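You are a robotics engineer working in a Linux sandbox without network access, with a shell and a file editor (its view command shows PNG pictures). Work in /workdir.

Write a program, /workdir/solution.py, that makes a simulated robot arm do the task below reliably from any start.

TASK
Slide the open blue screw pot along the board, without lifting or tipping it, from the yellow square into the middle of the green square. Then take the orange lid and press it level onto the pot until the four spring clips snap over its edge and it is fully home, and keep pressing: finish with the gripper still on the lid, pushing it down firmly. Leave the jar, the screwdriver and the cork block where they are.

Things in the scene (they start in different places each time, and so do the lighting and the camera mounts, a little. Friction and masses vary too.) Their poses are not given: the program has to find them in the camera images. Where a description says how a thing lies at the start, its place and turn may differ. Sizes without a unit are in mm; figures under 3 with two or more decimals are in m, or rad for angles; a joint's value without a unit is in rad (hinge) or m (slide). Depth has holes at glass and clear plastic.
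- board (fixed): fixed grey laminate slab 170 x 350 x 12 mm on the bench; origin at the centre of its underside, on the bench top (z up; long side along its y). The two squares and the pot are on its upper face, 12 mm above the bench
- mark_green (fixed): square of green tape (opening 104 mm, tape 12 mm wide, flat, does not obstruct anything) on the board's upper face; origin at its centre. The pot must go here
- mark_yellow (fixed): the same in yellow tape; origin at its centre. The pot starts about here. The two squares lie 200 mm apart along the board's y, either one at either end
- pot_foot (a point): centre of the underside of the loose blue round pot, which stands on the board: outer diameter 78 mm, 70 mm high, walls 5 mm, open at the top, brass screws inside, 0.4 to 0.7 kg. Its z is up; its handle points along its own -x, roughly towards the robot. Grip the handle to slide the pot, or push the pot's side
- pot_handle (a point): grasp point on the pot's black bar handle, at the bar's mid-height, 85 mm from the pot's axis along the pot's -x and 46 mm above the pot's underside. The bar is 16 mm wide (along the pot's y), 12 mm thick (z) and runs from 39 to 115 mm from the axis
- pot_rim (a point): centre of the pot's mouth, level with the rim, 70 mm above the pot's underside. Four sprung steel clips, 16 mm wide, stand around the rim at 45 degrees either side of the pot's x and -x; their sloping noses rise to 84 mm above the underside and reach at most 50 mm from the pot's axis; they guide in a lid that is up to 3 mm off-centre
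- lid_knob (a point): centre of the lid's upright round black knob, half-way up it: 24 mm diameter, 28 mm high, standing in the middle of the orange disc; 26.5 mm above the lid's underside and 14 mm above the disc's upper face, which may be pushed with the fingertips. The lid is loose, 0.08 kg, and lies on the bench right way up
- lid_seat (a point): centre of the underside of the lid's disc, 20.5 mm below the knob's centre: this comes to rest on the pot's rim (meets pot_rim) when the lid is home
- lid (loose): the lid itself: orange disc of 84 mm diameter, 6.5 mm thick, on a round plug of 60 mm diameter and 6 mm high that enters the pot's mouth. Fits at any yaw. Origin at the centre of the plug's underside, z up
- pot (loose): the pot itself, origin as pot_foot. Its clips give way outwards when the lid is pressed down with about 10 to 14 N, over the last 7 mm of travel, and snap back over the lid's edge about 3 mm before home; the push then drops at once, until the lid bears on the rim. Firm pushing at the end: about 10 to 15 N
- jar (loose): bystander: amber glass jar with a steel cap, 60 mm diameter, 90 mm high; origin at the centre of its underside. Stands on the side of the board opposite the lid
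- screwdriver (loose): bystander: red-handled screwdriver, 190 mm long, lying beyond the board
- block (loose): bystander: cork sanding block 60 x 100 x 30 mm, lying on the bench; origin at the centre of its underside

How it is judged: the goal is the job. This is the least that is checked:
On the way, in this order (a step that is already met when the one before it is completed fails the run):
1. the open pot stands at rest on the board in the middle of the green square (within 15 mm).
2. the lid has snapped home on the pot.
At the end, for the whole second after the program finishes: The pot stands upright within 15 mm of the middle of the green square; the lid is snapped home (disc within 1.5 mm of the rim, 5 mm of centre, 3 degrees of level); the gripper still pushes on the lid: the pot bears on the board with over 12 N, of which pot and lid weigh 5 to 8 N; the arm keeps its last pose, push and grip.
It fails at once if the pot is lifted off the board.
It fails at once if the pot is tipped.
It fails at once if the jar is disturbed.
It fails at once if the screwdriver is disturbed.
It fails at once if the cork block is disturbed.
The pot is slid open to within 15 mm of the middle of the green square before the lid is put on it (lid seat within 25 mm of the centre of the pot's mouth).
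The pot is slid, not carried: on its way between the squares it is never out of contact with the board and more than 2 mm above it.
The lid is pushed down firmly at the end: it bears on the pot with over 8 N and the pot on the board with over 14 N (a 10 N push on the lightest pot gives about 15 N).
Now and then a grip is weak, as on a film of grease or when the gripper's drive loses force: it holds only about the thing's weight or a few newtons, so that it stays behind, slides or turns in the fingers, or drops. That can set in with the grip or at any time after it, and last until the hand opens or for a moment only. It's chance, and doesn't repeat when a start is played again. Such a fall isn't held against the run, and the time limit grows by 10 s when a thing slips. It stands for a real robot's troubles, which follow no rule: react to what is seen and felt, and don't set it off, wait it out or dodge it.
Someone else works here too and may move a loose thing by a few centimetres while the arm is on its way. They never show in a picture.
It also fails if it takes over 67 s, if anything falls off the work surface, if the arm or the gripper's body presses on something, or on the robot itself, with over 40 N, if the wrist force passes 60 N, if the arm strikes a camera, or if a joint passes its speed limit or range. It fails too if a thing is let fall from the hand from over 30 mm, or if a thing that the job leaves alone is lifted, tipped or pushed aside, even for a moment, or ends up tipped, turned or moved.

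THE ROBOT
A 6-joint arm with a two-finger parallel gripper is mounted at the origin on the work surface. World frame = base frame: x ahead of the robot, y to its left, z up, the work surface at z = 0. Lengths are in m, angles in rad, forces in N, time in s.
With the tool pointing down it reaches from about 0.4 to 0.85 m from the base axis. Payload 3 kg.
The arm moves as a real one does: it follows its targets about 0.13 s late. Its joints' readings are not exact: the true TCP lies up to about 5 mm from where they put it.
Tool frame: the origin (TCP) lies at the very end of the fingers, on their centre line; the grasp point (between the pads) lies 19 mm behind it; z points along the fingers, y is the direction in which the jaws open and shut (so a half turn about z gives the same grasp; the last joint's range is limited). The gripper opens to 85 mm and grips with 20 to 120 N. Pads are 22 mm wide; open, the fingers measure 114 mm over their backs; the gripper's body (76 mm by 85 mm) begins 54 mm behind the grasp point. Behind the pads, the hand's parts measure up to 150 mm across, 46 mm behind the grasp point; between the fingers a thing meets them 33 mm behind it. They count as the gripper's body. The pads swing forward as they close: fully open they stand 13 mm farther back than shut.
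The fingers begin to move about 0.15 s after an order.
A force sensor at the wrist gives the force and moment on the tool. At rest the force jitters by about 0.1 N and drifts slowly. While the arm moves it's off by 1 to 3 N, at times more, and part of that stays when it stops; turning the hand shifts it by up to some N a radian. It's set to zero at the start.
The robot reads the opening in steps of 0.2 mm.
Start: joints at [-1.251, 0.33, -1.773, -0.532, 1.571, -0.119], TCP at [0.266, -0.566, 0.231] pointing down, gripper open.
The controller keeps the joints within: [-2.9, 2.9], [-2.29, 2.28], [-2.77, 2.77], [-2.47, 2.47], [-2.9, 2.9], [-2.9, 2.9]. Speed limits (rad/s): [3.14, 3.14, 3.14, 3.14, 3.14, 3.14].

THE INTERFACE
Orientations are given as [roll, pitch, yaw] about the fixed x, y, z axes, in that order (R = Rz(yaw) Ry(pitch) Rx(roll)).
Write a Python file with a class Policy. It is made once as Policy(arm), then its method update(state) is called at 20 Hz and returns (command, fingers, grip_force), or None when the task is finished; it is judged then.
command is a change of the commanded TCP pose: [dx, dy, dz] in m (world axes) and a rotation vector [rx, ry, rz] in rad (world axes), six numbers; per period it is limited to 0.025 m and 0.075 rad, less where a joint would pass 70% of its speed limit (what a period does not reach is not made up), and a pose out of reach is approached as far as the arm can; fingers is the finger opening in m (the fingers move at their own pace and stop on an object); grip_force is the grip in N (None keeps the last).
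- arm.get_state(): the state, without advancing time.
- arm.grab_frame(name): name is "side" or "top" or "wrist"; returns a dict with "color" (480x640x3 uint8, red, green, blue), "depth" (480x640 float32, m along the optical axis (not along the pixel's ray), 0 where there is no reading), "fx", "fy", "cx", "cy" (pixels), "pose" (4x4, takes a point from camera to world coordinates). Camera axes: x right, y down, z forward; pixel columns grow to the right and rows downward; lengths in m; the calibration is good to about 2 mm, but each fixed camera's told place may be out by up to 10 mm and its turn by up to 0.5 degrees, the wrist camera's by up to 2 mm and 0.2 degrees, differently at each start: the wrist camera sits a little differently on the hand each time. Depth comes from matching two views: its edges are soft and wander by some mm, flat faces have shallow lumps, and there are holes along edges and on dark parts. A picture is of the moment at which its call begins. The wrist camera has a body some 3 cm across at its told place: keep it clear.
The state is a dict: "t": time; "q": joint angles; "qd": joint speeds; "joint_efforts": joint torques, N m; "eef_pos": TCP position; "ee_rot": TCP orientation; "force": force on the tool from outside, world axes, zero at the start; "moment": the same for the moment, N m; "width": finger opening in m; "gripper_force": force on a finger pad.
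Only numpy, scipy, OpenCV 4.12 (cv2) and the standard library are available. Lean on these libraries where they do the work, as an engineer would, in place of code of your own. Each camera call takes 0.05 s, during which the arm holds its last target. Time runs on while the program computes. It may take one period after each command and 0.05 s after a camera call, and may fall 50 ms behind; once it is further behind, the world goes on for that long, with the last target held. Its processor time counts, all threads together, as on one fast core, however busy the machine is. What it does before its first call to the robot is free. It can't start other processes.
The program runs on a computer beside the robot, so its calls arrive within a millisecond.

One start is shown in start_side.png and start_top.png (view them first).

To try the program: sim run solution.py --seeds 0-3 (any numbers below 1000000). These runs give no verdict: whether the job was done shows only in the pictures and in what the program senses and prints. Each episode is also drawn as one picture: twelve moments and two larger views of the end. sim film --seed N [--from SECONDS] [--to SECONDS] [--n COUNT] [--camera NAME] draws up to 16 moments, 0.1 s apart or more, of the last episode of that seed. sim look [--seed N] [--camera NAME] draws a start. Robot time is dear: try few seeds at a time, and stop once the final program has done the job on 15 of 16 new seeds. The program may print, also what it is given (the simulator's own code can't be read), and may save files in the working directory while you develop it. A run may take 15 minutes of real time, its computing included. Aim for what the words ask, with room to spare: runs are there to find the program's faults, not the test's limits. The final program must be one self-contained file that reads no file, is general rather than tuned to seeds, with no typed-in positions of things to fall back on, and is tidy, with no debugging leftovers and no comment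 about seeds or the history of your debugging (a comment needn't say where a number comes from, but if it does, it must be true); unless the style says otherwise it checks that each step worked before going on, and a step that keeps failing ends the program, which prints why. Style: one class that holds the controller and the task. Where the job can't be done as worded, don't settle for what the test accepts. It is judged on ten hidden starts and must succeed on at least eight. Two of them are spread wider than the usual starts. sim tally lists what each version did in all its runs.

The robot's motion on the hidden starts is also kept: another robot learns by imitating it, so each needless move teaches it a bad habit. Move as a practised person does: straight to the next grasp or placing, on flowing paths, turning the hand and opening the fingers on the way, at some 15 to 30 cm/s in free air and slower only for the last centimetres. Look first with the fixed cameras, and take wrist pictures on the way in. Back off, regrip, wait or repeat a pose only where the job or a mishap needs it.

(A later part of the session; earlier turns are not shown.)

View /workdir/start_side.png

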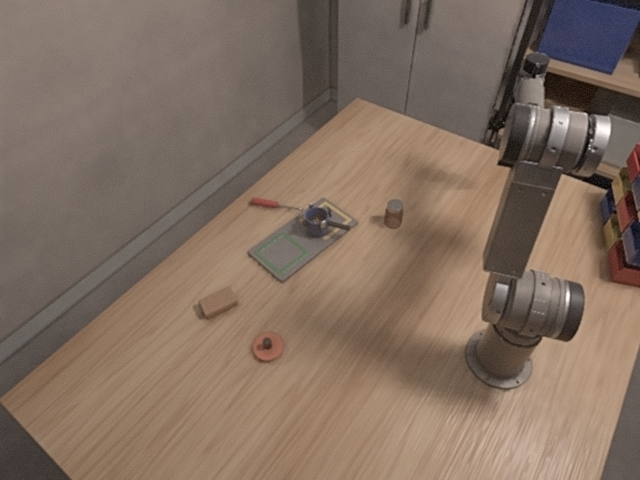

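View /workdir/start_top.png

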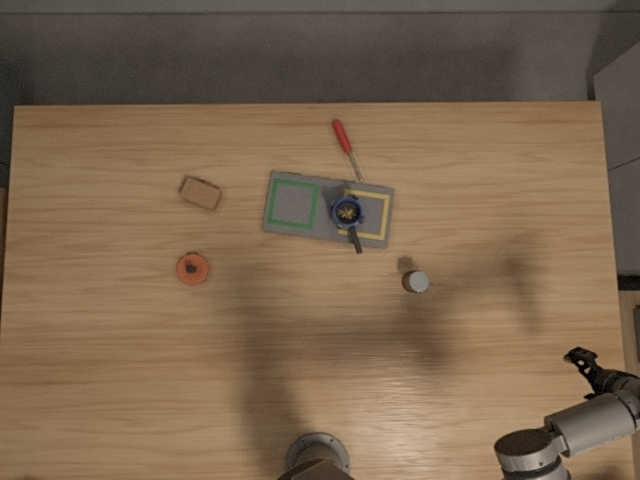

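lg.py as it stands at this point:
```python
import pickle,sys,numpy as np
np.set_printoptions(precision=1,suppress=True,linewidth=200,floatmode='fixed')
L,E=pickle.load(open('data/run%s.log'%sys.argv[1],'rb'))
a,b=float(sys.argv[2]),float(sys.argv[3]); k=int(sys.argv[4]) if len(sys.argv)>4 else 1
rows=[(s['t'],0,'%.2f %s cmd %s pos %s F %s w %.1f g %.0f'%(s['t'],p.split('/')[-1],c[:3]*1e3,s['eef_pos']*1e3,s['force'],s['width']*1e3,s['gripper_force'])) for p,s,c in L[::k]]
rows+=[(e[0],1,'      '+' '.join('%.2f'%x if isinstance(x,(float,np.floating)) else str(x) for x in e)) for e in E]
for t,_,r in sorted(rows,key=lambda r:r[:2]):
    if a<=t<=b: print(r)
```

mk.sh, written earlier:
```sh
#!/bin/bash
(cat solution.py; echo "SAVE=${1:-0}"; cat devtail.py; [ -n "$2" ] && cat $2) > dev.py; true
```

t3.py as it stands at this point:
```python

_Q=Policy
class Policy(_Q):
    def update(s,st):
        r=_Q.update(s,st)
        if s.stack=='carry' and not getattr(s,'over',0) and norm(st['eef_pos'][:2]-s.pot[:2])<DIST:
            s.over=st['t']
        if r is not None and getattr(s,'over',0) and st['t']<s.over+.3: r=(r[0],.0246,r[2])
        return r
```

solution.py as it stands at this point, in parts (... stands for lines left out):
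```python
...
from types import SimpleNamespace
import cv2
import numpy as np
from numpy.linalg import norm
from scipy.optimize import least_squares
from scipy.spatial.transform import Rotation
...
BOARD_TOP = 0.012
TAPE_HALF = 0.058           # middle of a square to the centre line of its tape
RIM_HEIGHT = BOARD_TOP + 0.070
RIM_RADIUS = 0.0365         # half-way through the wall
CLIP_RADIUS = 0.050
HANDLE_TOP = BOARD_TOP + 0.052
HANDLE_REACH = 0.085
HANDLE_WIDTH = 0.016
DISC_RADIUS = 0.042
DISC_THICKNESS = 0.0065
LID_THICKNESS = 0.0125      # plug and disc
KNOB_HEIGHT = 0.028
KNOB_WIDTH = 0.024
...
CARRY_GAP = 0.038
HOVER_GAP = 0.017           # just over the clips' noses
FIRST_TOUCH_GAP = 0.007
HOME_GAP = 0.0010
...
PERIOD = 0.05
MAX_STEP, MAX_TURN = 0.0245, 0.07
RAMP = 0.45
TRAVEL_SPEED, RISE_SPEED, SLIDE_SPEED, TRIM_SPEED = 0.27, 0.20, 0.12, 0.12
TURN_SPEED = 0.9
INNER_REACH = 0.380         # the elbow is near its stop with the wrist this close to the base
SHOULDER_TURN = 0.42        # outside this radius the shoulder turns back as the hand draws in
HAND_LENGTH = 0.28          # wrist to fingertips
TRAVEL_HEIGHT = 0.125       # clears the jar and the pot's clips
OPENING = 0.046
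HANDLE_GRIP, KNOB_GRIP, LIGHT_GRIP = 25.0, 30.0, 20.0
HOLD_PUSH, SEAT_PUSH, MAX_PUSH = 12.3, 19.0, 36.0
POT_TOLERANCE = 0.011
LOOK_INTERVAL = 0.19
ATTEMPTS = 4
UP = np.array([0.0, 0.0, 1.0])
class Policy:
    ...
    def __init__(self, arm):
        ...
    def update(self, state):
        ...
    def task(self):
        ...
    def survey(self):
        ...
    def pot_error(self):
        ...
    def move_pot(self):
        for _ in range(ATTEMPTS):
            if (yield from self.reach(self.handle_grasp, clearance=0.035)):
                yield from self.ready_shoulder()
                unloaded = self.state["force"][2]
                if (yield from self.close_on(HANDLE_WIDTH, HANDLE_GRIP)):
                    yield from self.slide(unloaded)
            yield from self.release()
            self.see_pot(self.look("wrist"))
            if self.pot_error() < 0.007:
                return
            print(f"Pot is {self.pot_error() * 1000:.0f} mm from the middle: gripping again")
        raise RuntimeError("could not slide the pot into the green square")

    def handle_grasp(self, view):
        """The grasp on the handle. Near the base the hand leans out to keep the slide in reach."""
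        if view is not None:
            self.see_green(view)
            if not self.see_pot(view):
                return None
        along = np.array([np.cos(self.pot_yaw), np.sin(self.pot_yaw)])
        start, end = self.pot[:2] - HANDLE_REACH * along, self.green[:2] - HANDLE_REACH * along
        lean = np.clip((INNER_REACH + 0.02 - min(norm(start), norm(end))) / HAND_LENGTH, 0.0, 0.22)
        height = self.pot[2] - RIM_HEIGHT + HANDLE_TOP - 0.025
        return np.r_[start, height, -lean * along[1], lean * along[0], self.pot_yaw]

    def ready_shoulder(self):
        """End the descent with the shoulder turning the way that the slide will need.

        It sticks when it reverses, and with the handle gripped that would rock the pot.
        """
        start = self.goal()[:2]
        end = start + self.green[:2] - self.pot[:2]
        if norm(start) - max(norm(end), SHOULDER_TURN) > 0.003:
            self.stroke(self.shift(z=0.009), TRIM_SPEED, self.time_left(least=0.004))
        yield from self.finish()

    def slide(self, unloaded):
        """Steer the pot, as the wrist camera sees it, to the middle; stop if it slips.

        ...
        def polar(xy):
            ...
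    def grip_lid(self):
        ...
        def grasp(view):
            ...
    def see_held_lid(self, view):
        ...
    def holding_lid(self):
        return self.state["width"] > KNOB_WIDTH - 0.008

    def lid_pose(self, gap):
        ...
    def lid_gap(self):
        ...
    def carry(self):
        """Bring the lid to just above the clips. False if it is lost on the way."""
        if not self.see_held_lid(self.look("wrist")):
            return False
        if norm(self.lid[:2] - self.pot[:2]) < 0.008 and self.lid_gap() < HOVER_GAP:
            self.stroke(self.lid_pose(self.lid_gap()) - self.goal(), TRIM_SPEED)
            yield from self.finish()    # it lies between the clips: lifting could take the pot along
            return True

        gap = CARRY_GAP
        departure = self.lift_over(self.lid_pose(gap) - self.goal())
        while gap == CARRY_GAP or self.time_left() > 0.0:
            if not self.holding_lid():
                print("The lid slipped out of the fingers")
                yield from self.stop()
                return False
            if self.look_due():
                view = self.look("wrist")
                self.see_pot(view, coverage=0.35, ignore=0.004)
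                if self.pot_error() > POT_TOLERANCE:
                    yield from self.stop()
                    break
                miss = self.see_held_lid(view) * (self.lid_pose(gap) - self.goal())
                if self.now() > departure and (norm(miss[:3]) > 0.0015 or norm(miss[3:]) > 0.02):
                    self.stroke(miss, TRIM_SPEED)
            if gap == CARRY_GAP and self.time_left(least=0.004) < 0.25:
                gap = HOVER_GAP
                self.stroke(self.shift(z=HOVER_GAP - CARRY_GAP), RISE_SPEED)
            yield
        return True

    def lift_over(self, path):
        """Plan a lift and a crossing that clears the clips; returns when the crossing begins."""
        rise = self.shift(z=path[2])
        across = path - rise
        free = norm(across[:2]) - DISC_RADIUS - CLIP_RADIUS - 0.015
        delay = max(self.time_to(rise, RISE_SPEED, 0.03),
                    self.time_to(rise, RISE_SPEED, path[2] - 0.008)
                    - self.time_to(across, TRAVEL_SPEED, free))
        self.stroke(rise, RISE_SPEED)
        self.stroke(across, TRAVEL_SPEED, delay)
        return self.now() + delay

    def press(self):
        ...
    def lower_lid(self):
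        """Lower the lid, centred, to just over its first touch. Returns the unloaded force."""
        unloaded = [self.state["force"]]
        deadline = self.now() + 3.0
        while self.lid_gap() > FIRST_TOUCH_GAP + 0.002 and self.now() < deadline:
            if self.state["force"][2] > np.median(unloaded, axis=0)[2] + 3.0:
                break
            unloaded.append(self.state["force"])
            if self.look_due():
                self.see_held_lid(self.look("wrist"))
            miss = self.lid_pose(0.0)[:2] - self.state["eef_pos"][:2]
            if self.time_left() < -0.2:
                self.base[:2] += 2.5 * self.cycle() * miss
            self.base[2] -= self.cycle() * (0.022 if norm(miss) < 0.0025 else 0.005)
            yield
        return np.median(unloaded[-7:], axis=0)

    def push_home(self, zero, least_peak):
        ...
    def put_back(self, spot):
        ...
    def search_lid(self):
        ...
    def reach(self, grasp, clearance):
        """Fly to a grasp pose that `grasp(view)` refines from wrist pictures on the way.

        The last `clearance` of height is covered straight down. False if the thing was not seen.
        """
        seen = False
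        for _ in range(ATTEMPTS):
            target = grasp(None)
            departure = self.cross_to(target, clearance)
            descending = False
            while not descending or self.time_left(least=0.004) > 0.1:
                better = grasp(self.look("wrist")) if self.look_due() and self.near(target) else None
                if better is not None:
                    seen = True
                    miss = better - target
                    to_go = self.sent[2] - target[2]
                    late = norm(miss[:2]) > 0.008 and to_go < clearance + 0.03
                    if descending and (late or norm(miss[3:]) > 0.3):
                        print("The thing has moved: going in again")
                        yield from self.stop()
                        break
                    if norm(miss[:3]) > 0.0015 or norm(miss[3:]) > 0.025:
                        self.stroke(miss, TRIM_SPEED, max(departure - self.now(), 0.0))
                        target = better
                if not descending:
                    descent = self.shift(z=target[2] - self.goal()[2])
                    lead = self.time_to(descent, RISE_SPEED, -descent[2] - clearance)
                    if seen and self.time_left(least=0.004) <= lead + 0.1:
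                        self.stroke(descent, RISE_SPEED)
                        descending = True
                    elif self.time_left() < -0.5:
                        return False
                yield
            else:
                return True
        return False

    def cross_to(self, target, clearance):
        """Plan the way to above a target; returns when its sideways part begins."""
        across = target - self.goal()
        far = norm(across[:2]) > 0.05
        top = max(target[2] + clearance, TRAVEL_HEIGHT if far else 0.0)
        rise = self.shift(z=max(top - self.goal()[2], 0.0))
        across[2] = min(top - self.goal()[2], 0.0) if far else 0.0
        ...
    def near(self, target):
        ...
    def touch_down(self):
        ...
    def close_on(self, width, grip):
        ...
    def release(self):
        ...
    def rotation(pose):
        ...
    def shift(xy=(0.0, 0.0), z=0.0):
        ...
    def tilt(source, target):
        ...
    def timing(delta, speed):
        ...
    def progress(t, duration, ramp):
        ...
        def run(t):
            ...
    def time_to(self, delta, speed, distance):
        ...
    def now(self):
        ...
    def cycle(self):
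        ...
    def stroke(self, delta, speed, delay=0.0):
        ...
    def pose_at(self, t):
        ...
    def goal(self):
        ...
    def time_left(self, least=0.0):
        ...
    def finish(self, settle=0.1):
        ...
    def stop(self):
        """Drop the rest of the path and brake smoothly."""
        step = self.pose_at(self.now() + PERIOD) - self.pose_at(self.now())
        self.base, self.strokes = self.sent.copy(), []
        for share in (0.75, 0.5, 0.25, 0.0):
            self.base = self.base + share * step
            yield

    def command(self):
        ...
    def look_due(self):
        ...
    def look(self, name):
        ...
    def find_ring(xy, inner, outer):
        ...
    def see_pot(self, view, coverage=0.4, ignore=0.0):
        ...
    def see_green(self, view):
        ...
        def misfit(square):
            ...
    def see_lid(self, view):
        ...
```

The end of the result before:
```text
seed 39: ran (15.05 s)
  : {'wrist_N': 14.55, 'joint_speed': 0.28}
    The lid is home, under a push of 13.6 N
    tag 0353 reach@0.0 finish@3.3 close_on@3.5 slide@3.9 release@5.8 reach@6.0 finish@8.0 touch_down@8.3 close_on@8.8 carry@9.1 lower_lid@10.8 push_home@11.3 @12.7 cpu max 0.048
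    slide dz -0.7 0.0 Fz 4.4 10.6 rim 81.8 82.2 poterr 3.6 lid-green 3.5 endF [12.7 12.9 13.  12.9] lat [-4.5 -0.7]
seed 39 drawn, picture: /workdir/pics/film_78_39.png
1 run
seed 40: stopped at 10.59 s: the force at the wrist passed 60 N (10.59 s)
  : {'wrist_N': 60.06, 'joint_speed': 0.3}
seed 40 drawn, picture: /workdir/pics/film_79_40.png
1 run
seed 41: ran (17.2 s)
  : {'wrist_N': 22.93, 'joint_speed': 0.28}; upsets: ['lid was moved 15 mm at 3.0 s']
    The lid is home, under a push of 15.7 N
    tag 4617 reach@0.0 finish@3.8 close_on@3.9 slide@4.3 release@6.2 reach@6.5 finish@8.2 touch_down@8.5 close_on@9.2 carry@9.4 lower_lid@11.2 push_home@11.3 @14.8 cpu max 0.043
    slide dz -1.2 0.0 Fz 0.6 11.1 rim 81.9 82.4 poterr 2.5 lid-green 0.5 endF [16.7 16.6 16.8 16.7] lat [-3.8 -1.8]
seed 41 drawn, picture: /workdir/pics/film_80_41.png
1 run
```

```bash
cd /workdir; sim film --seed 40 --from 9.0 --to 10.6 --n 16 --camera wrist; python3 lg.py 4617 10.7 15 2 | cut -c1-120; ls -t pics | head -1; cp pics/$(ls -t pics | head -1) a.png
```

View /workdir/a.png

```text
picture: /workdir/pics/part_2_40.png
10.80 carry cmd [648.0 208.7 122.7] pos [617.6 225.1 124.5] F [ 0.7  0.3 -0.5] w 23.1 g 30
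      10.85 pot [649.9 208.6  80.4] 9.06 [652.2 209.6 128.2] rim 81.93
      10.85 lid [626.9 221.4 125.1] [0.4 0.2] tool [-0.3 -0.7 -0.5] h 126.03
10.95 carry cmd [650.3 207.7 110.6] pos [639.6 214.7 123.6] F [ 0.4 -1.3  0.3] w 23.1 g 30
11.05 carry cmd [650.3 207.7 103.3] pos [644.3 211.4 116.6] F [ 0.5 -1.4 -0.9] w 23.1 g 30
      11.05 pot [649.9 208.6  80.9] 9.06 [652.2 209.6 128.2] rim 81.79
      11.05 lid [643.6 212.1 117.1] [0.7 0.3] tool [-0.6 -0.8 -0.5] h 118.11
11.20 lower_lid cmd [650.3 207.7 103.0] pos [647.5 209.0 106.4] F [0.3 0.2 0.9] w 24.6 g 0
      11.25 lid [647.6 209.2  93.0] [9.6 1.6] tool [-0.5 -0.6 11.8] h 93.95
11.35 push_home cmd [650.2 207.7 100.5] pos [649.3 208.4 103.6] F [-1.9 -0.2  4.8] w 22.7 g 30
11.45 push_home cmd [649.9 207.6  99.8] pos [650.2 208.2 102.9] F [-2.8 -0.4 10.3] w 22.7 g 30
      11.45 lid [649.7 208.7  91.7] [6.9 1.8] tool [-0.5 -0.5 11.2] h 92.54
11.60 push_home cmd [649.7 207.6  99.3] pos [650.9 208.2 102.4] F [-3.2 -1.1 12.6] w 22.7 g 30
      11.65 lid [650.5 208.2  91.1] [6.2 1.5] tool [-0.6 -0.1 11.3] h 92.02
11.75 push_home cmd [649.4 207.5  98.5] pos [651.3 208.2 102.4] F [-3.2 -1.2 13.2] w 22.7 g 30
11.85 push_home cmd [649.1 207.3  97.8] pos [651.6 208.2 102.4] F [-3.3 -1.1 12.9] w 22.7 g 30
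      11.85 lid [649.8 209.8  91.3] [6.3 1.5] tool [-1.6 -1.9 11.1] h 92.18
12.00 push_home cmd [648.9 207.3  97.3] pos [652.0 208.3 102.4] F [-3.3 -1.3 12.8] w 22.7 g 30
      12.05 lid [650.8 207.7  91.3] [6.4 1.5] tool [-1.5  0.4 11.0] h 92.20
12.15 push_home cmd [648.5 207.1  96.5] pos [652.5 208.3 102.4] F [-3.5 -1.0 12.6] w 22.7 g 30
12.25 push_home cmd [648.2 207.0  95.8] pos [652.8 208.3 102.4] F [-3.4 -1.0 12.2] w 22.7 g 30
      12.25 lid [651.2 208.1  91.3] [6.1 1.4] tool [-1.7 -0.1 11.1] h 92.15
12.40 push_home cmd [648.0 206.9  95.3] pos [653.2 208.3 102.3] F [-3.3 -1.0 12.2] w 22.7 g 30
      12.45 lid [652.2 208.1  91.2] [6.1 1.5] tool [-1.2  0.1 11.1] h 92.01
12.55 push_home cmd [647.7 206.8  94.5] pos [653.1 208.3 101.9] F [-2.9 -0.7 15.2] w 22.7 g 30
12.65 push_home cmd [647.4 206.8  93.8] pos [653.0 208.3 101.7] F [-3.0  0.2 15.9] w 22.7 g 31
      12.65 lid [652.2 208.0  90.5] [5.1 1.2] tool [-1.0  0.2 11.1] h 91.38
12.80 push_home cmd [647.2 206.7  93.3] pos [652.9 208.3 101.2] F [-3.6 -1.2 18.9] w 22.7 g 31
      12.85 lid [653.0 208.3  89.9] [4.4 1.2] tool [-0.0  0.1 11.2] h 90.81
12.95 push_home cmd [646.8 206.6  92.5] pos [652.8 208.3 100.9] F [-3.4 -1.0 20.3] w 22.7 g 31
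13.05 push_home cmd [646.6 206.5  91.8] pos [652.7 208.3 100.5] F [-2.9 -1.3 21.2] w 22.7 g 31
      13.05 lid [652.3 208.2  89.4] [3.5 1.0] tool [-0.5 -0.0 11.1] h 90.27
13.20 push_home cmd [646.6 206.4  91.4] pos [651.6 208.1  98.5] F [ 0.0 -0.2 -0.8] w 22.7 g 29
13.30 push_home cmd [646.6 206.4  91.4] pos [651.7 208.1  98.4] F [-4.1 -1.5 16.1] w 22.7 g 31
13.40 push_home cmd [646.6 206.4  91.5] pos [651.9 208.1  98.4] F [-3.8 -1.6 17.0] w 22.7 g 31
13.50 push_home cmd [646.6 206.4  91.6] pos [651.9 208.1  98.4] F [-4.0 -1.8 16.5] w 22.7 g 31
13.60 push_home cmd [646.6 206.4  91.7] pos [651.9 208.1  98.4] F [-3.9 -1.5 16.9] w 22.7 g 31
13.70 push_home cmd [646.6 206.4  91.7] pos [651.9 208.1  98.4] F [-4.0 -1.6 16.6] w 22.7 g 31
13.80 push_home cmd [646.6 206.4  91.7] pos [651.9 208.1  98.4] F [-3.8 -1.7 17.1] w 22.7 g 31
13.90 push_home cmd [646.6 206.4  91.8] pos [651.9 208.1  98.3] F [-4.0 -1.8 16.8] w 22.7 g 31
14.00 push_home cmd [646.6 206.4  91.8] pos [651.9 208.1  98.4] F [-4.1 -1.9 16.6] w 22.7 g 31
14.10 push_home cmd [646.6 206.4  91.9] pos [651.9 208.1  98.4] F [-4.0 -1.9 17.0] w 22.7 g 31
14.20 push_home cmd [646.6 206.4  92.0] pos [651.9 208.1  98.4] F [-4.0 -1.8 16.5] w 22.7 g 31
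14.30 push_home cmd [646.6 206.4  92.0] pos [651.9 208.1  98.4] F [-3.7 -1.7 16.8] w 22.7 g 31
14.40 push_home cmd [646.6 206.4  92.0] pos [651.9 208.1  98.4] F [-4.1 -1.7 16.5] w 22.7 g 31
14.50 push_home cmd [646.6 206.4  92.1] pos [651.9 208.1  98.4] F [-4.1 -1.8 16.8] w 22.7 g 31
14.60 push_home cmd [646.6 206.4  92.1] pos [651.9 208.1  98.4] F [-3.7 -1.6 16.6] w 22.7 g 31
14.70 push_home cmd [646.6 206.4  92.1] pos [651.9 208.1  98.4] F [-4.1 -1.7 16.6] w 22.7 g 31
14.80  cmd [646.6 206.4  92.1] pos [651.9 208.1  98.4] F [-4.0 -1.5 16.7] w 22.7 g 31
      14.80 lid [652.4 210.1  87.6] [0.4 0.2] tool [ 0.7 -1.8 10.8] h 88.44
14.95  cmd [646.6 206.4  92.1] pos [651.9 208.1  98.4] F [-4.2 -1.7 16.7] w 22.7 g 31
part_2_40.png
```

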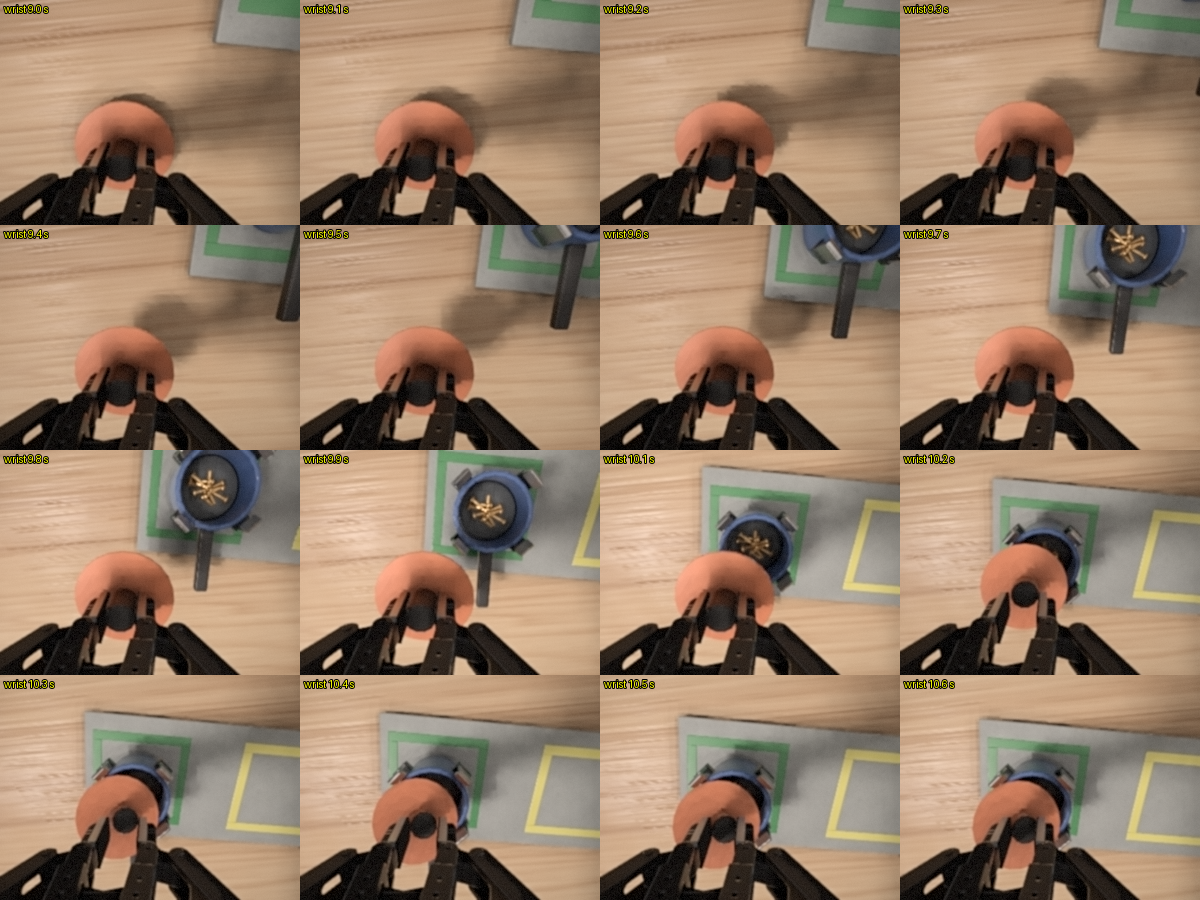

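```bash
cd /workdir; python3 - <<'E'
s=open('solution.py').read()
def rep(a,b):
    global s
    assert s.count(a)==1,a
    s=s.replace(a,b)
rep('''        return self.state["width"] > KNOB_WIDTH - 0.008
''','''        return self.state["width"] > KNOB_WIDTH - 0.004
''')
a=s.index("        gap = CARRY_GAP\n"); b=s.index("    def lift_over(")
s=s[:a]+'''        for _ in range(ATTEMPTS):
            if (yield from self.fly_lid()):
                return True
            yield from self.stop()
            if not self.holding_lid():
                print("The lid slipped out of the fingers")
                return False
            self.see_held_lid(self.look("wrist"))
            if self.pot_error() > POT_TOLERANCE:
                return True
        raise RuntimeError("the lid cannot be carried to the pot")

    def fly_lid(self):
        """Follow the path to the pot. False as soon as the grip, the way or the pot is amiss."""
        gap = CARRY_GAP
        departure = self.lift_over(self.lid_pose(gap) - self.goal())
        free = None
        while gap == CARRY_GAP or self.time_left() > 0.0:
            if self.now() > departure:
                free = self.state["force"] if free is None else free
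                if self.state["gripper_force"] < 1.0 or norm(self.state["force"] - free) > 10.0:
                    return False
            if not self.holding_lid():
                return False
            if self.look_due():
                view = self.look("wrist")
                self.see_pot(view, coverage=0.35, ignore=0.004)
                if self.pot_error() > POT_TOLERANCE:
                    return False
                miss = self.see_held_lid(view) * (self.lid_pose(gap) - self.goal())
                if self.now() > departure and (norm(miss[:3]) > 0.0015 or norm(miss[3:]) > 0.02):
                    self.stroke(miss, TRIM_SPEED)
            if gap == CARRY_GAP and self.time_left(least=0.004) < 0.25:
                gap = HOVER_GAP
                self.stroke(self.shift(z=HOVER_GAP - CARRY_GAP), RISE_SPEED)
            yield
        return True

'''+s[b:]
rep('''        """Drop the rest of the path and brake smoothly."""
        step = self.pose_at(self.now() + PERIOD) - self.pose_at(self.now())
        self.base, self.strokes = self.sent.copy(), []
''','''        """Drop the rest of the path and brake: smoothly, but at once if going down."""
        step = self.pose_at(self.now() + PERIOD) - self.pose_at(self.now())
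        self.base, self.strokes = self.sent.copy(), []
        step[2] = max(step[2], 0.0)
        self.base[2] = max(self.base[2], self.state["eef_pos"][2])
''')
rep('''            if self.state["force"][2] > np.median(unloaded, axis=0)[2] + 3.0:
''','''            if not self.holding_lid() or self.state["force"][2] > np.median(unloaded, 0)[2] + 3.0:
''')
open('solution.py','w').write(s)
s=open('t3.py').read().replace("s.stack=='carry'","s.stack.startswith('carry')").replace("+.3:","+.15:").replace(".0246",".026")
open('t3.py','w').write(s)
E
rm -f data/run*; for p in "40 .10" "42 .135" "43 .07" "44 .16"; do set -- $p; ./mk.sh 1 t3.py; echo DIST=$2 >> dev.py; sim run dev.py --seeds $1 | grep -v -e printed: | sed 's/peaks (.*limit)//'; done
```

```text
seed 40: ran (19.05 s)
  : {'wrist_N': 15.26, 'joint_speed': 0.34}
    The lid slipped out of the fingers
    The lid is home, under a push of 13.0 N
    tag 9105 reach@0.0 finish@3.4 close_on@3.5 slide@4.0 release@5.7 reach@5.9 finish@7.8 touch_down@8.1 close_on@8.3 fly_lid@8.7 stop@10.2 fly_lid@10.3 stop@10.4 release@10.7 reach@10.8 finish@12.3 close_on@12.7 fly_lid@12.9 lower_lid@14.7 push_home@15.2 @16.6 cpu max 0.066
    slide dz -0.5 0.0 Fz 3.7 6.9 rim 81.9 82.2 poterr 1.3 lid-green 1.4 endF [12.5 12.5 12.7 12.7] lat [-4.  -0.6]
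seed 40 drawn, picture: /workdir/pics/film_81_40.png
1 run
seed 42: ran (16.9 s)
  : {'wrist_N': 15.79, 'joint_speed': 0.61}
    The lid is home, under a push of 13.8 N
    tag 5425 reach@0.0 finish@3.4 close_on@3.5 slide@4.0 release@6.3 reach@6.6 finish@8.3 touch_down@8.7 close_on@9.2 fly_lid@9.5 stop@10.8 fly_lid@11.0 lower_lid@12.5 push_home@13.0 @14.5 cpu max 0.057
    slide dz -0.8 0.0 Fz 4.0 11.2 rim 81.7 82.0 poterr 5.5 lid-green 4.5 endF [13.4 13.5 13.8 13.4] lat [-4.7  2.2]
seed 42 drawn, picture: /workdir/pics/film_82_42.png
1 run
seed 43: ran (20.8 s)
  : {'wrist_N': 21.02, 'joint_speed': 0.27}
    The lid slipped out of the fingers
    The lid is home, under a push of 13.3 N
    tag 3951 reach@0.0 finish@3.5 close_on@3.7 slide@4.2 release@7.0 reach@7.2 finish@10.1 touch_down@10.3 close_on@10.8 fly_lid@11.2 stop@13.4 release@13.7 reach@13.8 finish@15.1 close_on@15.3 finish@15.7 push_home@16.4 @18.4 cpu max 0.057
    slide dz -0.8 0.0 Fz 1.1 8.8 rim 81.9 82.2 poterr 2.5 lid-green 2.8 endF [9.3 9.1 9.5 9.3] lat [-4.5  1.2]
seed 43 drawn, picture: /workdir/pics/film_83_43.png
1 run
seed 44: ran (50.19 s, 0.09 s of it while the program computed)
  : {'wrist_N': 21.59, 'joint_speed': 0.34}
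    The lid slipped out of the fingers
    The lid slipped out of the fingers
    The pot has been moved: putting the lid back
    The pot has been moved: putting the lid back
    The pot has been moved: putting the lid back
    Giving up: could not get the lid onto the pot
    tag 1095 reach@0.0 finish@2.9 close_on@3.0 slide@3.5 release@5.4 reach@5.6 finish@9.1 touch_down@9.6 close_on@10.2 fly_lid@10.6 stop@11.1 release@11.3 reach@11.5 finish@12.4 touch_down@12.8 close_on@13.5 fly_lid@13.8 stop@16.3 fly_lid@16.5 stop@16.6 release@16.8 reach@17.0 finish@19.5 touch_down@19.8 close_on@20.5 fly_lid@20.8 stop@21.0 finish@21.2 touch_down@23.1 release@23.8 reach@24.0 finish@26.9 close_on@27.4 slide@27.9 release@28.4 reach@28.6 finish@31.6 touch_down@31.9 close_on@32.6 fly_lid@32.9 stop@33.1 finish@33.4 touch_down@35.2 release@35.9 reach@36.0 finish@39.0 close_on@39.1 slide@39.6 release@40.1 reach@40.3 finish@43.2 touch_down@43.5 close_on@44.2 fly_lid@44.5 stop@44.7 finish@45.0 touch_down@46.9 release@47.5 @47.7 cpu max 0.062
    slide dz -1.0 8.6 Fz -3.4 11.0 rim 80.0 82.0 poterr 66.7 lid-green 81.7 endF [ 0.4  0.   0.1 -0.2] lat [-1.8 -1.9]
seed 44 drawn, picture: /workdir/pics/film_84_44.png
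1 run
```

```bash
cd /workdir; python3 lg.py 1095 16 21.3 4 | cut -c1-120; python3 lg.py 1095 26.8 29 4 | cut -c1-120; echo; python3 lg.py 3951 14.9 18.6 2 | cut -c1-120; echo; python3 lg.py 5425 10.6 13 3 | cut -c1-120;  python3 - <<'E'
import pickle,glob,cv2
fs=[pickle.load(open(f,'rb')) for f in sorted(glob.glob('data/run1095_*.pkl'))]
import numpy as np
cv2.imwrite('a.png',np.hstack([min(fs,key=lambda f:abs(f['st']['t']-T))['color'][...,::-1] for T in (17,20.8,21.0)]))
E
```

View /workdir/a.png

```text
16.00 fly_lid cmd [574.2 -82.4 124.6] pos [568.2 -14.5 128.0] F [-0.7 -0.6 -1.3] w 23.1 g 30
      16.00 pot [ 587.1 -196.2   81.1] 16.95 [ 589.0 -198.7  185.3] rim 81.10
      16.00 lid [568.1 -12.4 128.9] [0.2 0.2] tool [ 0.5 -2.0 -1.0] h 129.07
      16.20 pot [ 587.1 -196.2   81.1] 17.28 [ 589.0 -198.7  185.3] rim 81.53
      16.20 lid [574.6 -65.1 129.6] [0.2 0.2] tool [ 0.8 -2.9 -1.0] h 129.75
16.30 stop cmd [ 581.1 -146.1  128.7] pos [577.8 -95.0 128.7] F [-2.4  0.3  0.2] w 25.8 g 0
16.50 fly_lid cmd [ 582.2 -156.0  128.6] pos [ 583.1 -141.0  132.0] F [-1.2 -1.1  0.4] w 20.1 g 0
      16.50 lid [ 578.4 -116.1   29.0] [-3.0  8.8] tool [  2.4 -25.6 102.9] h 29.06
16.75 stop cmd [ 582.2 -156.0  131.5] pos [ 582.5 -154.1  130.7] F [-1.3 -0.2  0.3] w 0.0 g 0
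16.95 release cmd [ 582.2 -156.0  131.5] pos [ 582.1 -155.5  130.6] F [-1.3 -0.4  0.2] w 0.0 g 0
      17.00 lid [ 578.4 -117.3   24.2] [ 0.4 -0.2] tool [  8.2 -37.6 106.5] h 24.30
17.20 reach cmd [ 582.1 -154.6  131.5] pos [ 582.0 -156.0  130.6] F [-1.7 -0.0  0.1] w 35.7 g 0
      17.20 pot [ 588.2 -196.7   81.8] 17.28 [ 589.0 -198.7  185.3] rim 81.58
      17.20 lid [ 578.4 -117.5   24.3] [0.5 0.2] tool [  8.3 -37.7 106.4] h 24.36
      17.40 pot [ 588.1 -196.6   81.8] 17.28 [ 589.0 -198.7  185.3] rim 81.52
      17.40 lid [ 578.2 -117.1   24.2] [0.6 0.2] tool [  9.7 -37.8 106.5] h 24.29
17.50 reach cmd [ 581.5 -149.1  131.5] pos [ 582.1 -156.1  131.3] F [-1.9 -0.1  0.1] w 46.0 g 0
      17.60 pot [ 587.8 -196.7   81.8] 17.28 [ 589.0 -198.7  185.3] rim 81.52
      17.60 lid [ 577.9 -117.4   24.3] [0.5 0.1] tool [ 13.3 -36.7 107.9] h 24.36
17.75 reach cmd [ 580.9 -142.7  131.5] pos [ 583.0 -154.4  133.6] F [-2.2 -0.5  0.5] w 46.0 g 0
      17.80 pot [ 587.3 -196.6   81.9] 15.57 [ 589.0 -198.7  185.3] rim 81.55
      17.80 lid [ 577.7 -117.7   24.3] [0.4 0.1] tool [ 16.8 -31.5 109.1] h 24.38
18.00 reach cmd [ 580.2 -135.7  131.5] pos [ 581.7 -147.8  132.7] F [-1.6 -0.8  0.9] w 46.0 g 0
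      18.00 pot [ 586.8 -196.6   81.9] 16.97 [ 589.0 -198.7  185.3] rim 81.48
      18.00 lid [ 577.5 -117.7   24.2] [ 0.3 -0.1] tool [ 19.1 -23.6 108.6] h 24.29
      18.20 pot [ 586.3 -197.0   81.9] 16.79 [ 589.0 -198.7  185.3] rim 81.48
      18.20 lid [ 576.8 -117.7   24.2] [0.5 0.0] tool [ 18.8 -16.3 107.9] h 24.36
18.30 reach cmd [ 579.2 -128.9  131.5] pos [ 580.6 -140.0  132.3] F [-2.1 -1.8  0.4] w 46.0 g 0
      18.40 lid [ 576.4 -116.6   24.1] [0.5 0.2] tool [ 17.8 -11.3 108.2] h 24.29
18.55 reach cmd [ 577.3 -122.9  128.9] pos [ 579.3 -134.0  132.2] F [-1.6 -2.0  0.3] w 46.0 g 0
      18.60 lid [ 576.1 -117.7   24.2] [0.5 0.3] tool [ 14.0  -5.5 107.9] h 24.32
18.80 reach cmd [ 576.8 -117.9   86.5] pos [ 579.5 -128.3  128.8] F [-1.9 -1.7  1.6] w 46.0 g 0
      18.80 lid [ 575.8 -117.6   24.2] [0.4 0.1] tool [ 10.8  -4.7 104.6] h 24.35
      19.00 lid [ 575.7 -118.4   24.2] [0.4 0.2] tool [ 7.5 -4.2 75.5] h 24.35
19.10 reach cmd [ 576.8 -117.7   40.9] pos [ 579.5 -124.7   80.5] F [-2.2 -1.2 -0.3] w 46.0 g 0
      19.20 lid [ 578.2 -118.7   24.3] [0.4 0.2] tool [ 6.3 -1.4 37.7] h 24.35
19.35 reach cmd [ 577.5 -118.2   27.7] pos [ 579.6 -124.3   41.9] F [-1.5 -2.2 -0.3] w 46.0 g 0
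      19.40 lid [ 578.1 -118.6   24.3] [0.3 0.1] tool [ 4.9 -0.6 13.0] h 24.31
19.60 finish cmd [ 578.3 -118.7   27.8] pos [ 578.4 -120.4   29.7] F [-2.0 -1.6 -0.3] w 46.0 g 0
19.80 touch_down cmd [ 578.3 -118.7   27.3] pos [ 578.4 -119.3   28.7] F [-1.4 -1.8  0.6] w 25.8 g 0
20.00 touch_down cmd [ 578.3 -118.7   25.5] pos [ 578.4 -119.0   27.7] F [-1.5 -2.1  0.1] w 25.0 g 0
20.20 touch_down cmd [ 578.3 -118.7   23.7] pos [ 578.2 -118.9   25.8] F [-2.0 -1.7 -0.1] w 25.0 g 0
20.40 touch_down cmd [ 578.3 -118.7   21.9] pos [ 578.0 -118.8   23.8] F [-1.7 -1.8  0.1] w 25.0 g 0
20.60 close_on cmd [ 578.3 -118.7   24.2] pos [ 578.4 -118.9   23.2] F [-4.1 -1.3 10.7] w 25.0 g 5
20.80 fly_lid cmd [ 578.3 -118.7   24.3] pos [ 578.5 -119.0   23.3] F [-2.0 -1.5 21.9] w 23.1 g 37
      20.80 lid [ 576.4 -118.6   24.4] [0.5 0.3] tool [ 0.6 -2.0 -1.1] h 24.32
      21.00 pot [ 574.3 -134.8   82.1] 16.79 [ 589.0 -198.7  185.3] rim 80.05
21.10 stop cmd [ 578.3 -118.7   33.0] pos [ 578.3 -118.9   23.5] F [-1.9 -2.0 -1.1] w 23.1 g 33
      21.25 lid [ 576.3 -118.7   30.8] [ 0.4 -0.0] tool [ 0.5 -2.1 -0.9] h 30.76
      26.80 pot [ 590.1 -199.9   81.3] 13.91 [ 586.8 -199.6  177.4] rim 81.65
26.90 finish cmd [ 506.9 -220.3   38.3] pos [ 507.5 -216.6   47.1] F [-1.8 -0.2 -0.9] w 46.0 g 0
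27.10 finish cmd [ 506.9 -220.3   44.5] pos [ 506.0 -218.1   39.9] F [-1.6 -0.2 -0.9] w 46.0 g 0
27.30 finish cmd [ 506.9 -220.3   47.3] pos [ 505.4 -219.1   42.6] F [-1.5 -0.2 -0.2] w 46.0 g 0
27.50 close_on cmd [ 506.9 -220.3   47.3] pos [ 506.1 -219.9   46.3] F [-1.4 -0.3  0.2] w 46.0 g 0
27.70 close_on cmd [ 506.9 -220.3   47.3] pos [ 506.7 -220.4   47.4] F [-1.4 -0.1 -0.2] w 25.2 g 0
      27.85 pot [ 590.3 -198.6   81.3] 12.75 [ 586.8 -199.6  177.4] rim 81.64
27.95 slide cmd [ 506.2 -220.5   46.7] pos [ 506.9 -220.5   47.7] F [-1.4  0.2 -1.4] w 15.3 g 26
      28.05 pot [ 590.3 -198.7   81.3] 12.61 [ 586.8 -199.6  177.4] rim 81.65
28.20 slide cmd [ 503.4 -221.5   45.6] pos [ 506.4 -221.7   47.7] F [-1.3  0.5 -1.8] w 15.3 g 26
      28.25 pot [ 589.4 -200.4   81.3] 12.65 [ 586.8 -199.6  177.4] rim 81.60
28.45 release cmd [ 503.4 -221.5   45.3] pos [ 504.8 -222.5   47.7] F [-0.6 -0.4 -1.1] w 15.3 g 26
      28.55 pot [ 588.0 -200.7   81.3] 13.13 [ 586.8 -199.6  177.4] rim 81.63
28.70 reach cmd [ 503.4 -221.5   48.1] pos [ 504.2 -222.2   47.5] F [-1.9 -0.4  0.1] w 43.5 g 0
      28.75 nolid
28.95 reach cmd [ 503.4 -221.4   90.1] pos [ 503.7 -221.9   54.4] F [-1.5 -1.0 -1.3] w 46.0 g 0
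      28.95 pot [ 587.9 -200.7   81.3] 13.42 [ 586.8 -199.6  177.4] rim 81.61
      28.95 nolid

14.95 reach cmd [ 614.2 -173.9   99.0] pos [ 615.0 -174.7  122.9] F [-1.7  0.7  0.9] w 46.0 g 0
15.05 finish cmd [ 614.2 -173.9   96.4] pos [ 615.1 -174.6  110.8] F [-2.3 -0.2 -0.2] w 46.0 g 0
15.15 finish cmd [ 614.2 -173.9   96.3] pos [ 614.7 -174.4  102.0] F [-1.4  0.1 -0.2] w 46.0 g 0
15.25 finish cmd [ 614.2 -173.9   96.3] pos [ 614.5 -174.4   98.7] F [-1.1  0.0  0.0] w 40.1 g 0
15.35 close_on cmd [ 614.2 -173.9   96.3] pos [ 614.5 -174.3   97.8] F [-1.1  0.2  0.3] w 25.8 g 0
15.45 close_on cmd [ 614.2 -173.9   96.3] pos [ 614.4 -174.3   97.4] F [-1.5 -0.1  0.3] w 25.0 g 0
15.55 close_on cmd [ 614.2 -173.9   96.3] pos [ 614.4 -174.2   97.2] F [-2.1 -0.0  1.2] w 22.9 g 30
15.65 finish cmd [ 614.1 -173.9   96.3] pos [ 614.4 -174.2   97.2] F [-2.1 -0.1  2.0] w 22.9 g 30
      15.65 lid [ 614.9 -173.4   93.1] [-4.4 -8.8] tool [ 0.2 -0.1  4.2] h 94.73
15.80 finish cmd [ 613.8 -173.4   96.4] pos [ 614.4 -174.2   97.1] F [-2.2 -0.1  2.7] w 22.9 g 30
15.90 finish cmd [ 612.9 -171.8   96.7] pos [ 614.4 -174.2   97.1] F [-1.5  1.4  2.8] w 22.9 g 30
16.00 finish cmd [ 611.8 -169.8   97.0] pos [ 612.8 -176.1   96.2] F [-0.1 -0.3  3.1] w 22.9 g 31
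16.10 finish cmd [ 611.0 -168.3   97.2] pos [ 611.3 -175.1   94.9] F [-0.0 -0.3  0.5] w 22.9 g 30
16.20 finish cmd [ 610.7 -167.8   97.3] pos [ 610.2 -173.4   94.1] F [ 0.0 -1.5  5.2] w 22.9 g 31
16.30 finish cmd [ 610.7 -167.8   97.3] pos [ 608.6 -171.7   92.8] F [-0.9 -1.6  2.9] w 22.9 g 31
16.40 push_home cmd [ 610.7 -167.8   96.8] pos [ 607.6 -169.9   92.2] F [-1.1 -0.2 -4.1] w 22.9 g 30
      16.40 lid [ 608.8 -167.6   88.0] [-0.2 -0.7] tool [ 1.6 -2.0  4.2] h 89.93
16.55 push_home cmd [ 610.7 -167.8   96.3] pos [ 608.1 -168.4   93.8] F [-1.2 -0.1 -2.9] w 22.9 g 30
      16.60 lid [ 610.0 -165.7   90.4] [-0.4 -0.6] tool [ 1.5 -2.2  4.2] h 92.34
16.70 push_home cmd [ 610.8 -167.8   95.5] pos [ 609.6 -167.8   95.2] F [-1.2  0.4 -3.7] w 22.9 g 30
16.80 push_home cmd [ 610.7 -167.7   94.8] pos [ 609.9 -167.8   95.5] F [-1.2  0.3 -3.7] w 22.9 g 30
      16.80 lid [ 611.3 -165.0   91.3] [-0.3 -0.3] tool [ 1.8 -2.5  4.2] h 93.22
16.95 push_home cmd [ 610.7 -167.7   94.3] pos [ 610.2 -167.7   95.7] F [-1.1  0.0 -3.3] w 22.9 g 30
      17.00 lid [ 612.6 -166.1   91.5] [-0.4 -0.3] tool [ 2.7 -1.1  4.1] h 93.51
17.10 push_home cmd [ 610.7 -167.7   92.9] pos [ 610.2 -167.7   95.7] F [-1.3 -0.2 -3.0] w 22.9 g 30
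17.20 push_home cmd [ 610.7 -167.7   91.6] pos [ 611.0 -168.0   96.6] F [-1.1  0.0 -3.8] w 22.9 g 30
      17.20 lid [ 612.5 -165.6   92.4] [-0.6 -0.3] tool [ 1.9 -2.1  4.2] h 94.37
17.35 push_home cmd [ 610.7 -167.8   90.7] pos [ 611.6 -168.7   95.8] F [-2.7 -2.2  3.0] w 22.9 g 31
      17.40 lid [ 612.1 -165.9   90.8] [-1.2 -0.1] tool [ 1.0 -2.6  4.2] h 92.78
17.50 push_home cmd [ 610.5 -168.0   89.9] pos [ 611.6 -168.7   93.6] F [-3.1 -1.9  5.4] w 22.9 g 31
17.60 push_home cmd [ 610.4 -168.0   89.2] pos [ 611.4 -168.5   92.1] F [-2.1 -0.4 -2.4] w 22.9 g 30
      17.60 lid [ 612.3 -166.2   87.9] [-0.5 -0.3] tool [ 1.3 -2.1  4.2] h 89.84
17.75 push_home cmd [ 610.4 -168.0   88.9] pos [ 611.5 -168.6   91.2] F [-2.2  0.1 -2.1] w 22.9 g 30
17.85 push_home cmd [ 610.4 -168.0   88.6] pos [ 611.7 -168.6   90.8] F [ 0.3 -0.1 -1.8] w 22.9 g 30
17.95 push_home cmd [ 610.4 -168.0   88.3] pos [ 611.8 -168.7   90.7] F [-1.0  0.1 -0.0] w 22.9 g 31
18.05 push_home cmd [ 610.4 -168.0   88.0] pos [ 612.0 -168.8   90.7] F [-3.2  0.7  4.3] w 22.9 g 31
18.15 push_home cmd [ 610.4 -168.0   87.9] pos [ 612.2 -168.8   90.6] F [-3.8  0.8  7.6] w 22.9 g 31
18.25 push_home cmd [ 610.4 -168.0   87.9] pos [ 612.3 -168.9   90.7] F [-4.2  0.8  8.9] w 22.9 g 31
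18.35 push_home cmd [ 610.4 -168.0   87.9] pos [ 612.3 -168.9   90.6] F [-4.1  1.1  8.8] w 22.9 g 31
      18.40 lid [ 611.7 -167.0   86.5] [ 0.3 -0.1] tool [-0.3 -2.0  4.1] h 88.44
18.50  cmd [ 610.4 -168.0   87.9] pos [ 612.3 -168.9   90.6] F [-4.2  1.1  9.1] w 22.9 g 31
18.60  cmd [ 610.4 -168.0   87.9] pos [ 612.3 -168.9   90.6] F [-4.6  1.1  9.2] w 22.9 g 31

10.70 fly_lid cmd [ 593.4 -167.5  124.9] pos [ 535.3 -184.1  125.0] F [-0.5  0.1 -1.2] w 23.1 g 30
      10.70 pot [ 605.7 -163.3   79.9] -12.67 [ 606.1 -164.4   78.6] rim 81.66
      10.70 lid [ 535.9 -181.9  124.6] [ 0.3 -0.2] tool [ 0.0 -2.3  0.4] h 126.39
10.90 stop cmd [ 602.1 -165.6  125.6] pos [ 580.7 -174.7  126.3] F [-1.3  0.9  5.6] w 21.6 g 29
      11.00 lid [ 588.0 -172.2  106.4] [-10.0   9.7] tool [-4.7  1.4 20.3] h 108.23
11.10 fly_lid cmd [ 602.1 -165.6  127.2] pos [ 598.0 -169.9  126.6] F [-1.5  0.2  3.7] w 21.6 g 29
      11.20 pot [ 611.4 -162.9   80.2] -12.67 [ 606.1 -164.4   78.6] rim 81.81
      11.20 lid [ 594.9 -168.8  106.6] [-9.2  9.3] tool [-4.9  1.7 20.3] h 108.37
11.30 fly_lid cmd [ 602.1 -165.6  141.8] pos [ 600.3 -167.0  126.6] F [ 0.0 -0.7  0.1] w 21.4 g 29
      11.40 pot [ 611.4 -162.9   80.2] -12.67 [ 606.1 -164.4   78.6] rim 81.89
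      11.40 lid [ 599.3 -166.3  111.7] [-18.7  11.5] tool [-0.7  0.5 19.6] h 113.50
11.50 fly_lid cmd [ 602.3 -165.7  143.5] pos [ 601.4 -165.9  138.8] F [-0.0  0.5 -0.7] w 21.4 g 29
      11.60 pot [ 611.4 -162.9   80.1] -12.67 [ 606.1 -164.4   78.6] rim 81.70
      11.60 lid [ 600.9 -166.6  122.3] [-19.1  11.5] tool [-0.6  0.9 19.5] h 124.14
11.70 fly_lid cmd [ 606.5 -165.9  143.5] pos [ 602.2 -166.0  142.8] F [-1.3  0.5 -0.9] w 21.4 g 29
      11.80 pot [ 611.4 -162.9   80.1] -12.67 [ 606.1 -164.4   78.6] rim 81.83
      11.80 lid [ 604.0 -163.8  126.1] [-17.4  10.1] tool [-0.6  0.5 19.6] h 127.95
11.90 fly_lid cmd [ 614.2 -166.1  143.0] pos [ 609.5 -162.3  148.4] F [-0.7  0.9 -0.5] w 21.4 g 29
      12.00 pot [ 611.4 -162.9   80.1] -12.67 [ 606.1 -164.4   78.6] rim 81.80
      12.00 lid [ 610.5 -160.8  129.4] [-12.4   6.2] tool [-0.3  0.7 19.5] h 131.10
12.10 fly_lid cmd [ 618.6 -166.1  141.0] pos [ 616.6 -162.2  147.9] F [-1.4  0.7 -1.1] w 21.4 g 29
      12.20 pot [ 611.4 -162.9   80.3] -12.67 [ 606.1 -164.4   78.6] rim 81.72
      12.20 lid [ 612.9 -160.9  129.0] [-5.0  2.4] tool [-0.5  1.5 19.4] h 130.54
12.30 fly_lid cmd [ 618.7 -166.1  124.8] pos [ 619.4 -163.0  144.8] F [-1.7  0.7 -0.3] w 21.4 g 29
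      12.40 pot [ 611.4 -162.9   80.5] -12.67 [ 606.1 -164.4   78.6] rim 81.81
      12.40 lid [ 612.2 -160.4  118.2] [-2.6  1.4] tool [-0.3  1.3 19.4] h 119.59
12.50 lower_lid cmd [ 618.7 -166.1  120.3] pos [ 620.1 -163.8  129.8] F [-0.6  1.3 -1.0] w 21.4 g 29
      12.60 lid [ 613.8 -162.2  107.6] [-2.6  1.3] tool [ 0.0  0.6 19.3] h 109.04
12.70 lower_lid cmd [ 618.6 -166.1  115.9] pos [ 618.9 -165.9  122.3] F [-1.0  1.0 -0.8] w 21.4 g 29
      12.80 lid [ 612.0 -163.4  101.2] [-2.4  1.3] tool [-0.2  0.7 19.4] h 102.61
12.90 lower_lid cmd [ 618.6 -166.1  111.5] pos [ 618.0 -166.6  116.6] F [-1.2  1.0 -0.5] w 21.4 g 29
      13.00 lid [ 611.1 -164.2   96.0] [-2.4  1.2] tool [-0.5  1.5 19.5] h 97.36
```

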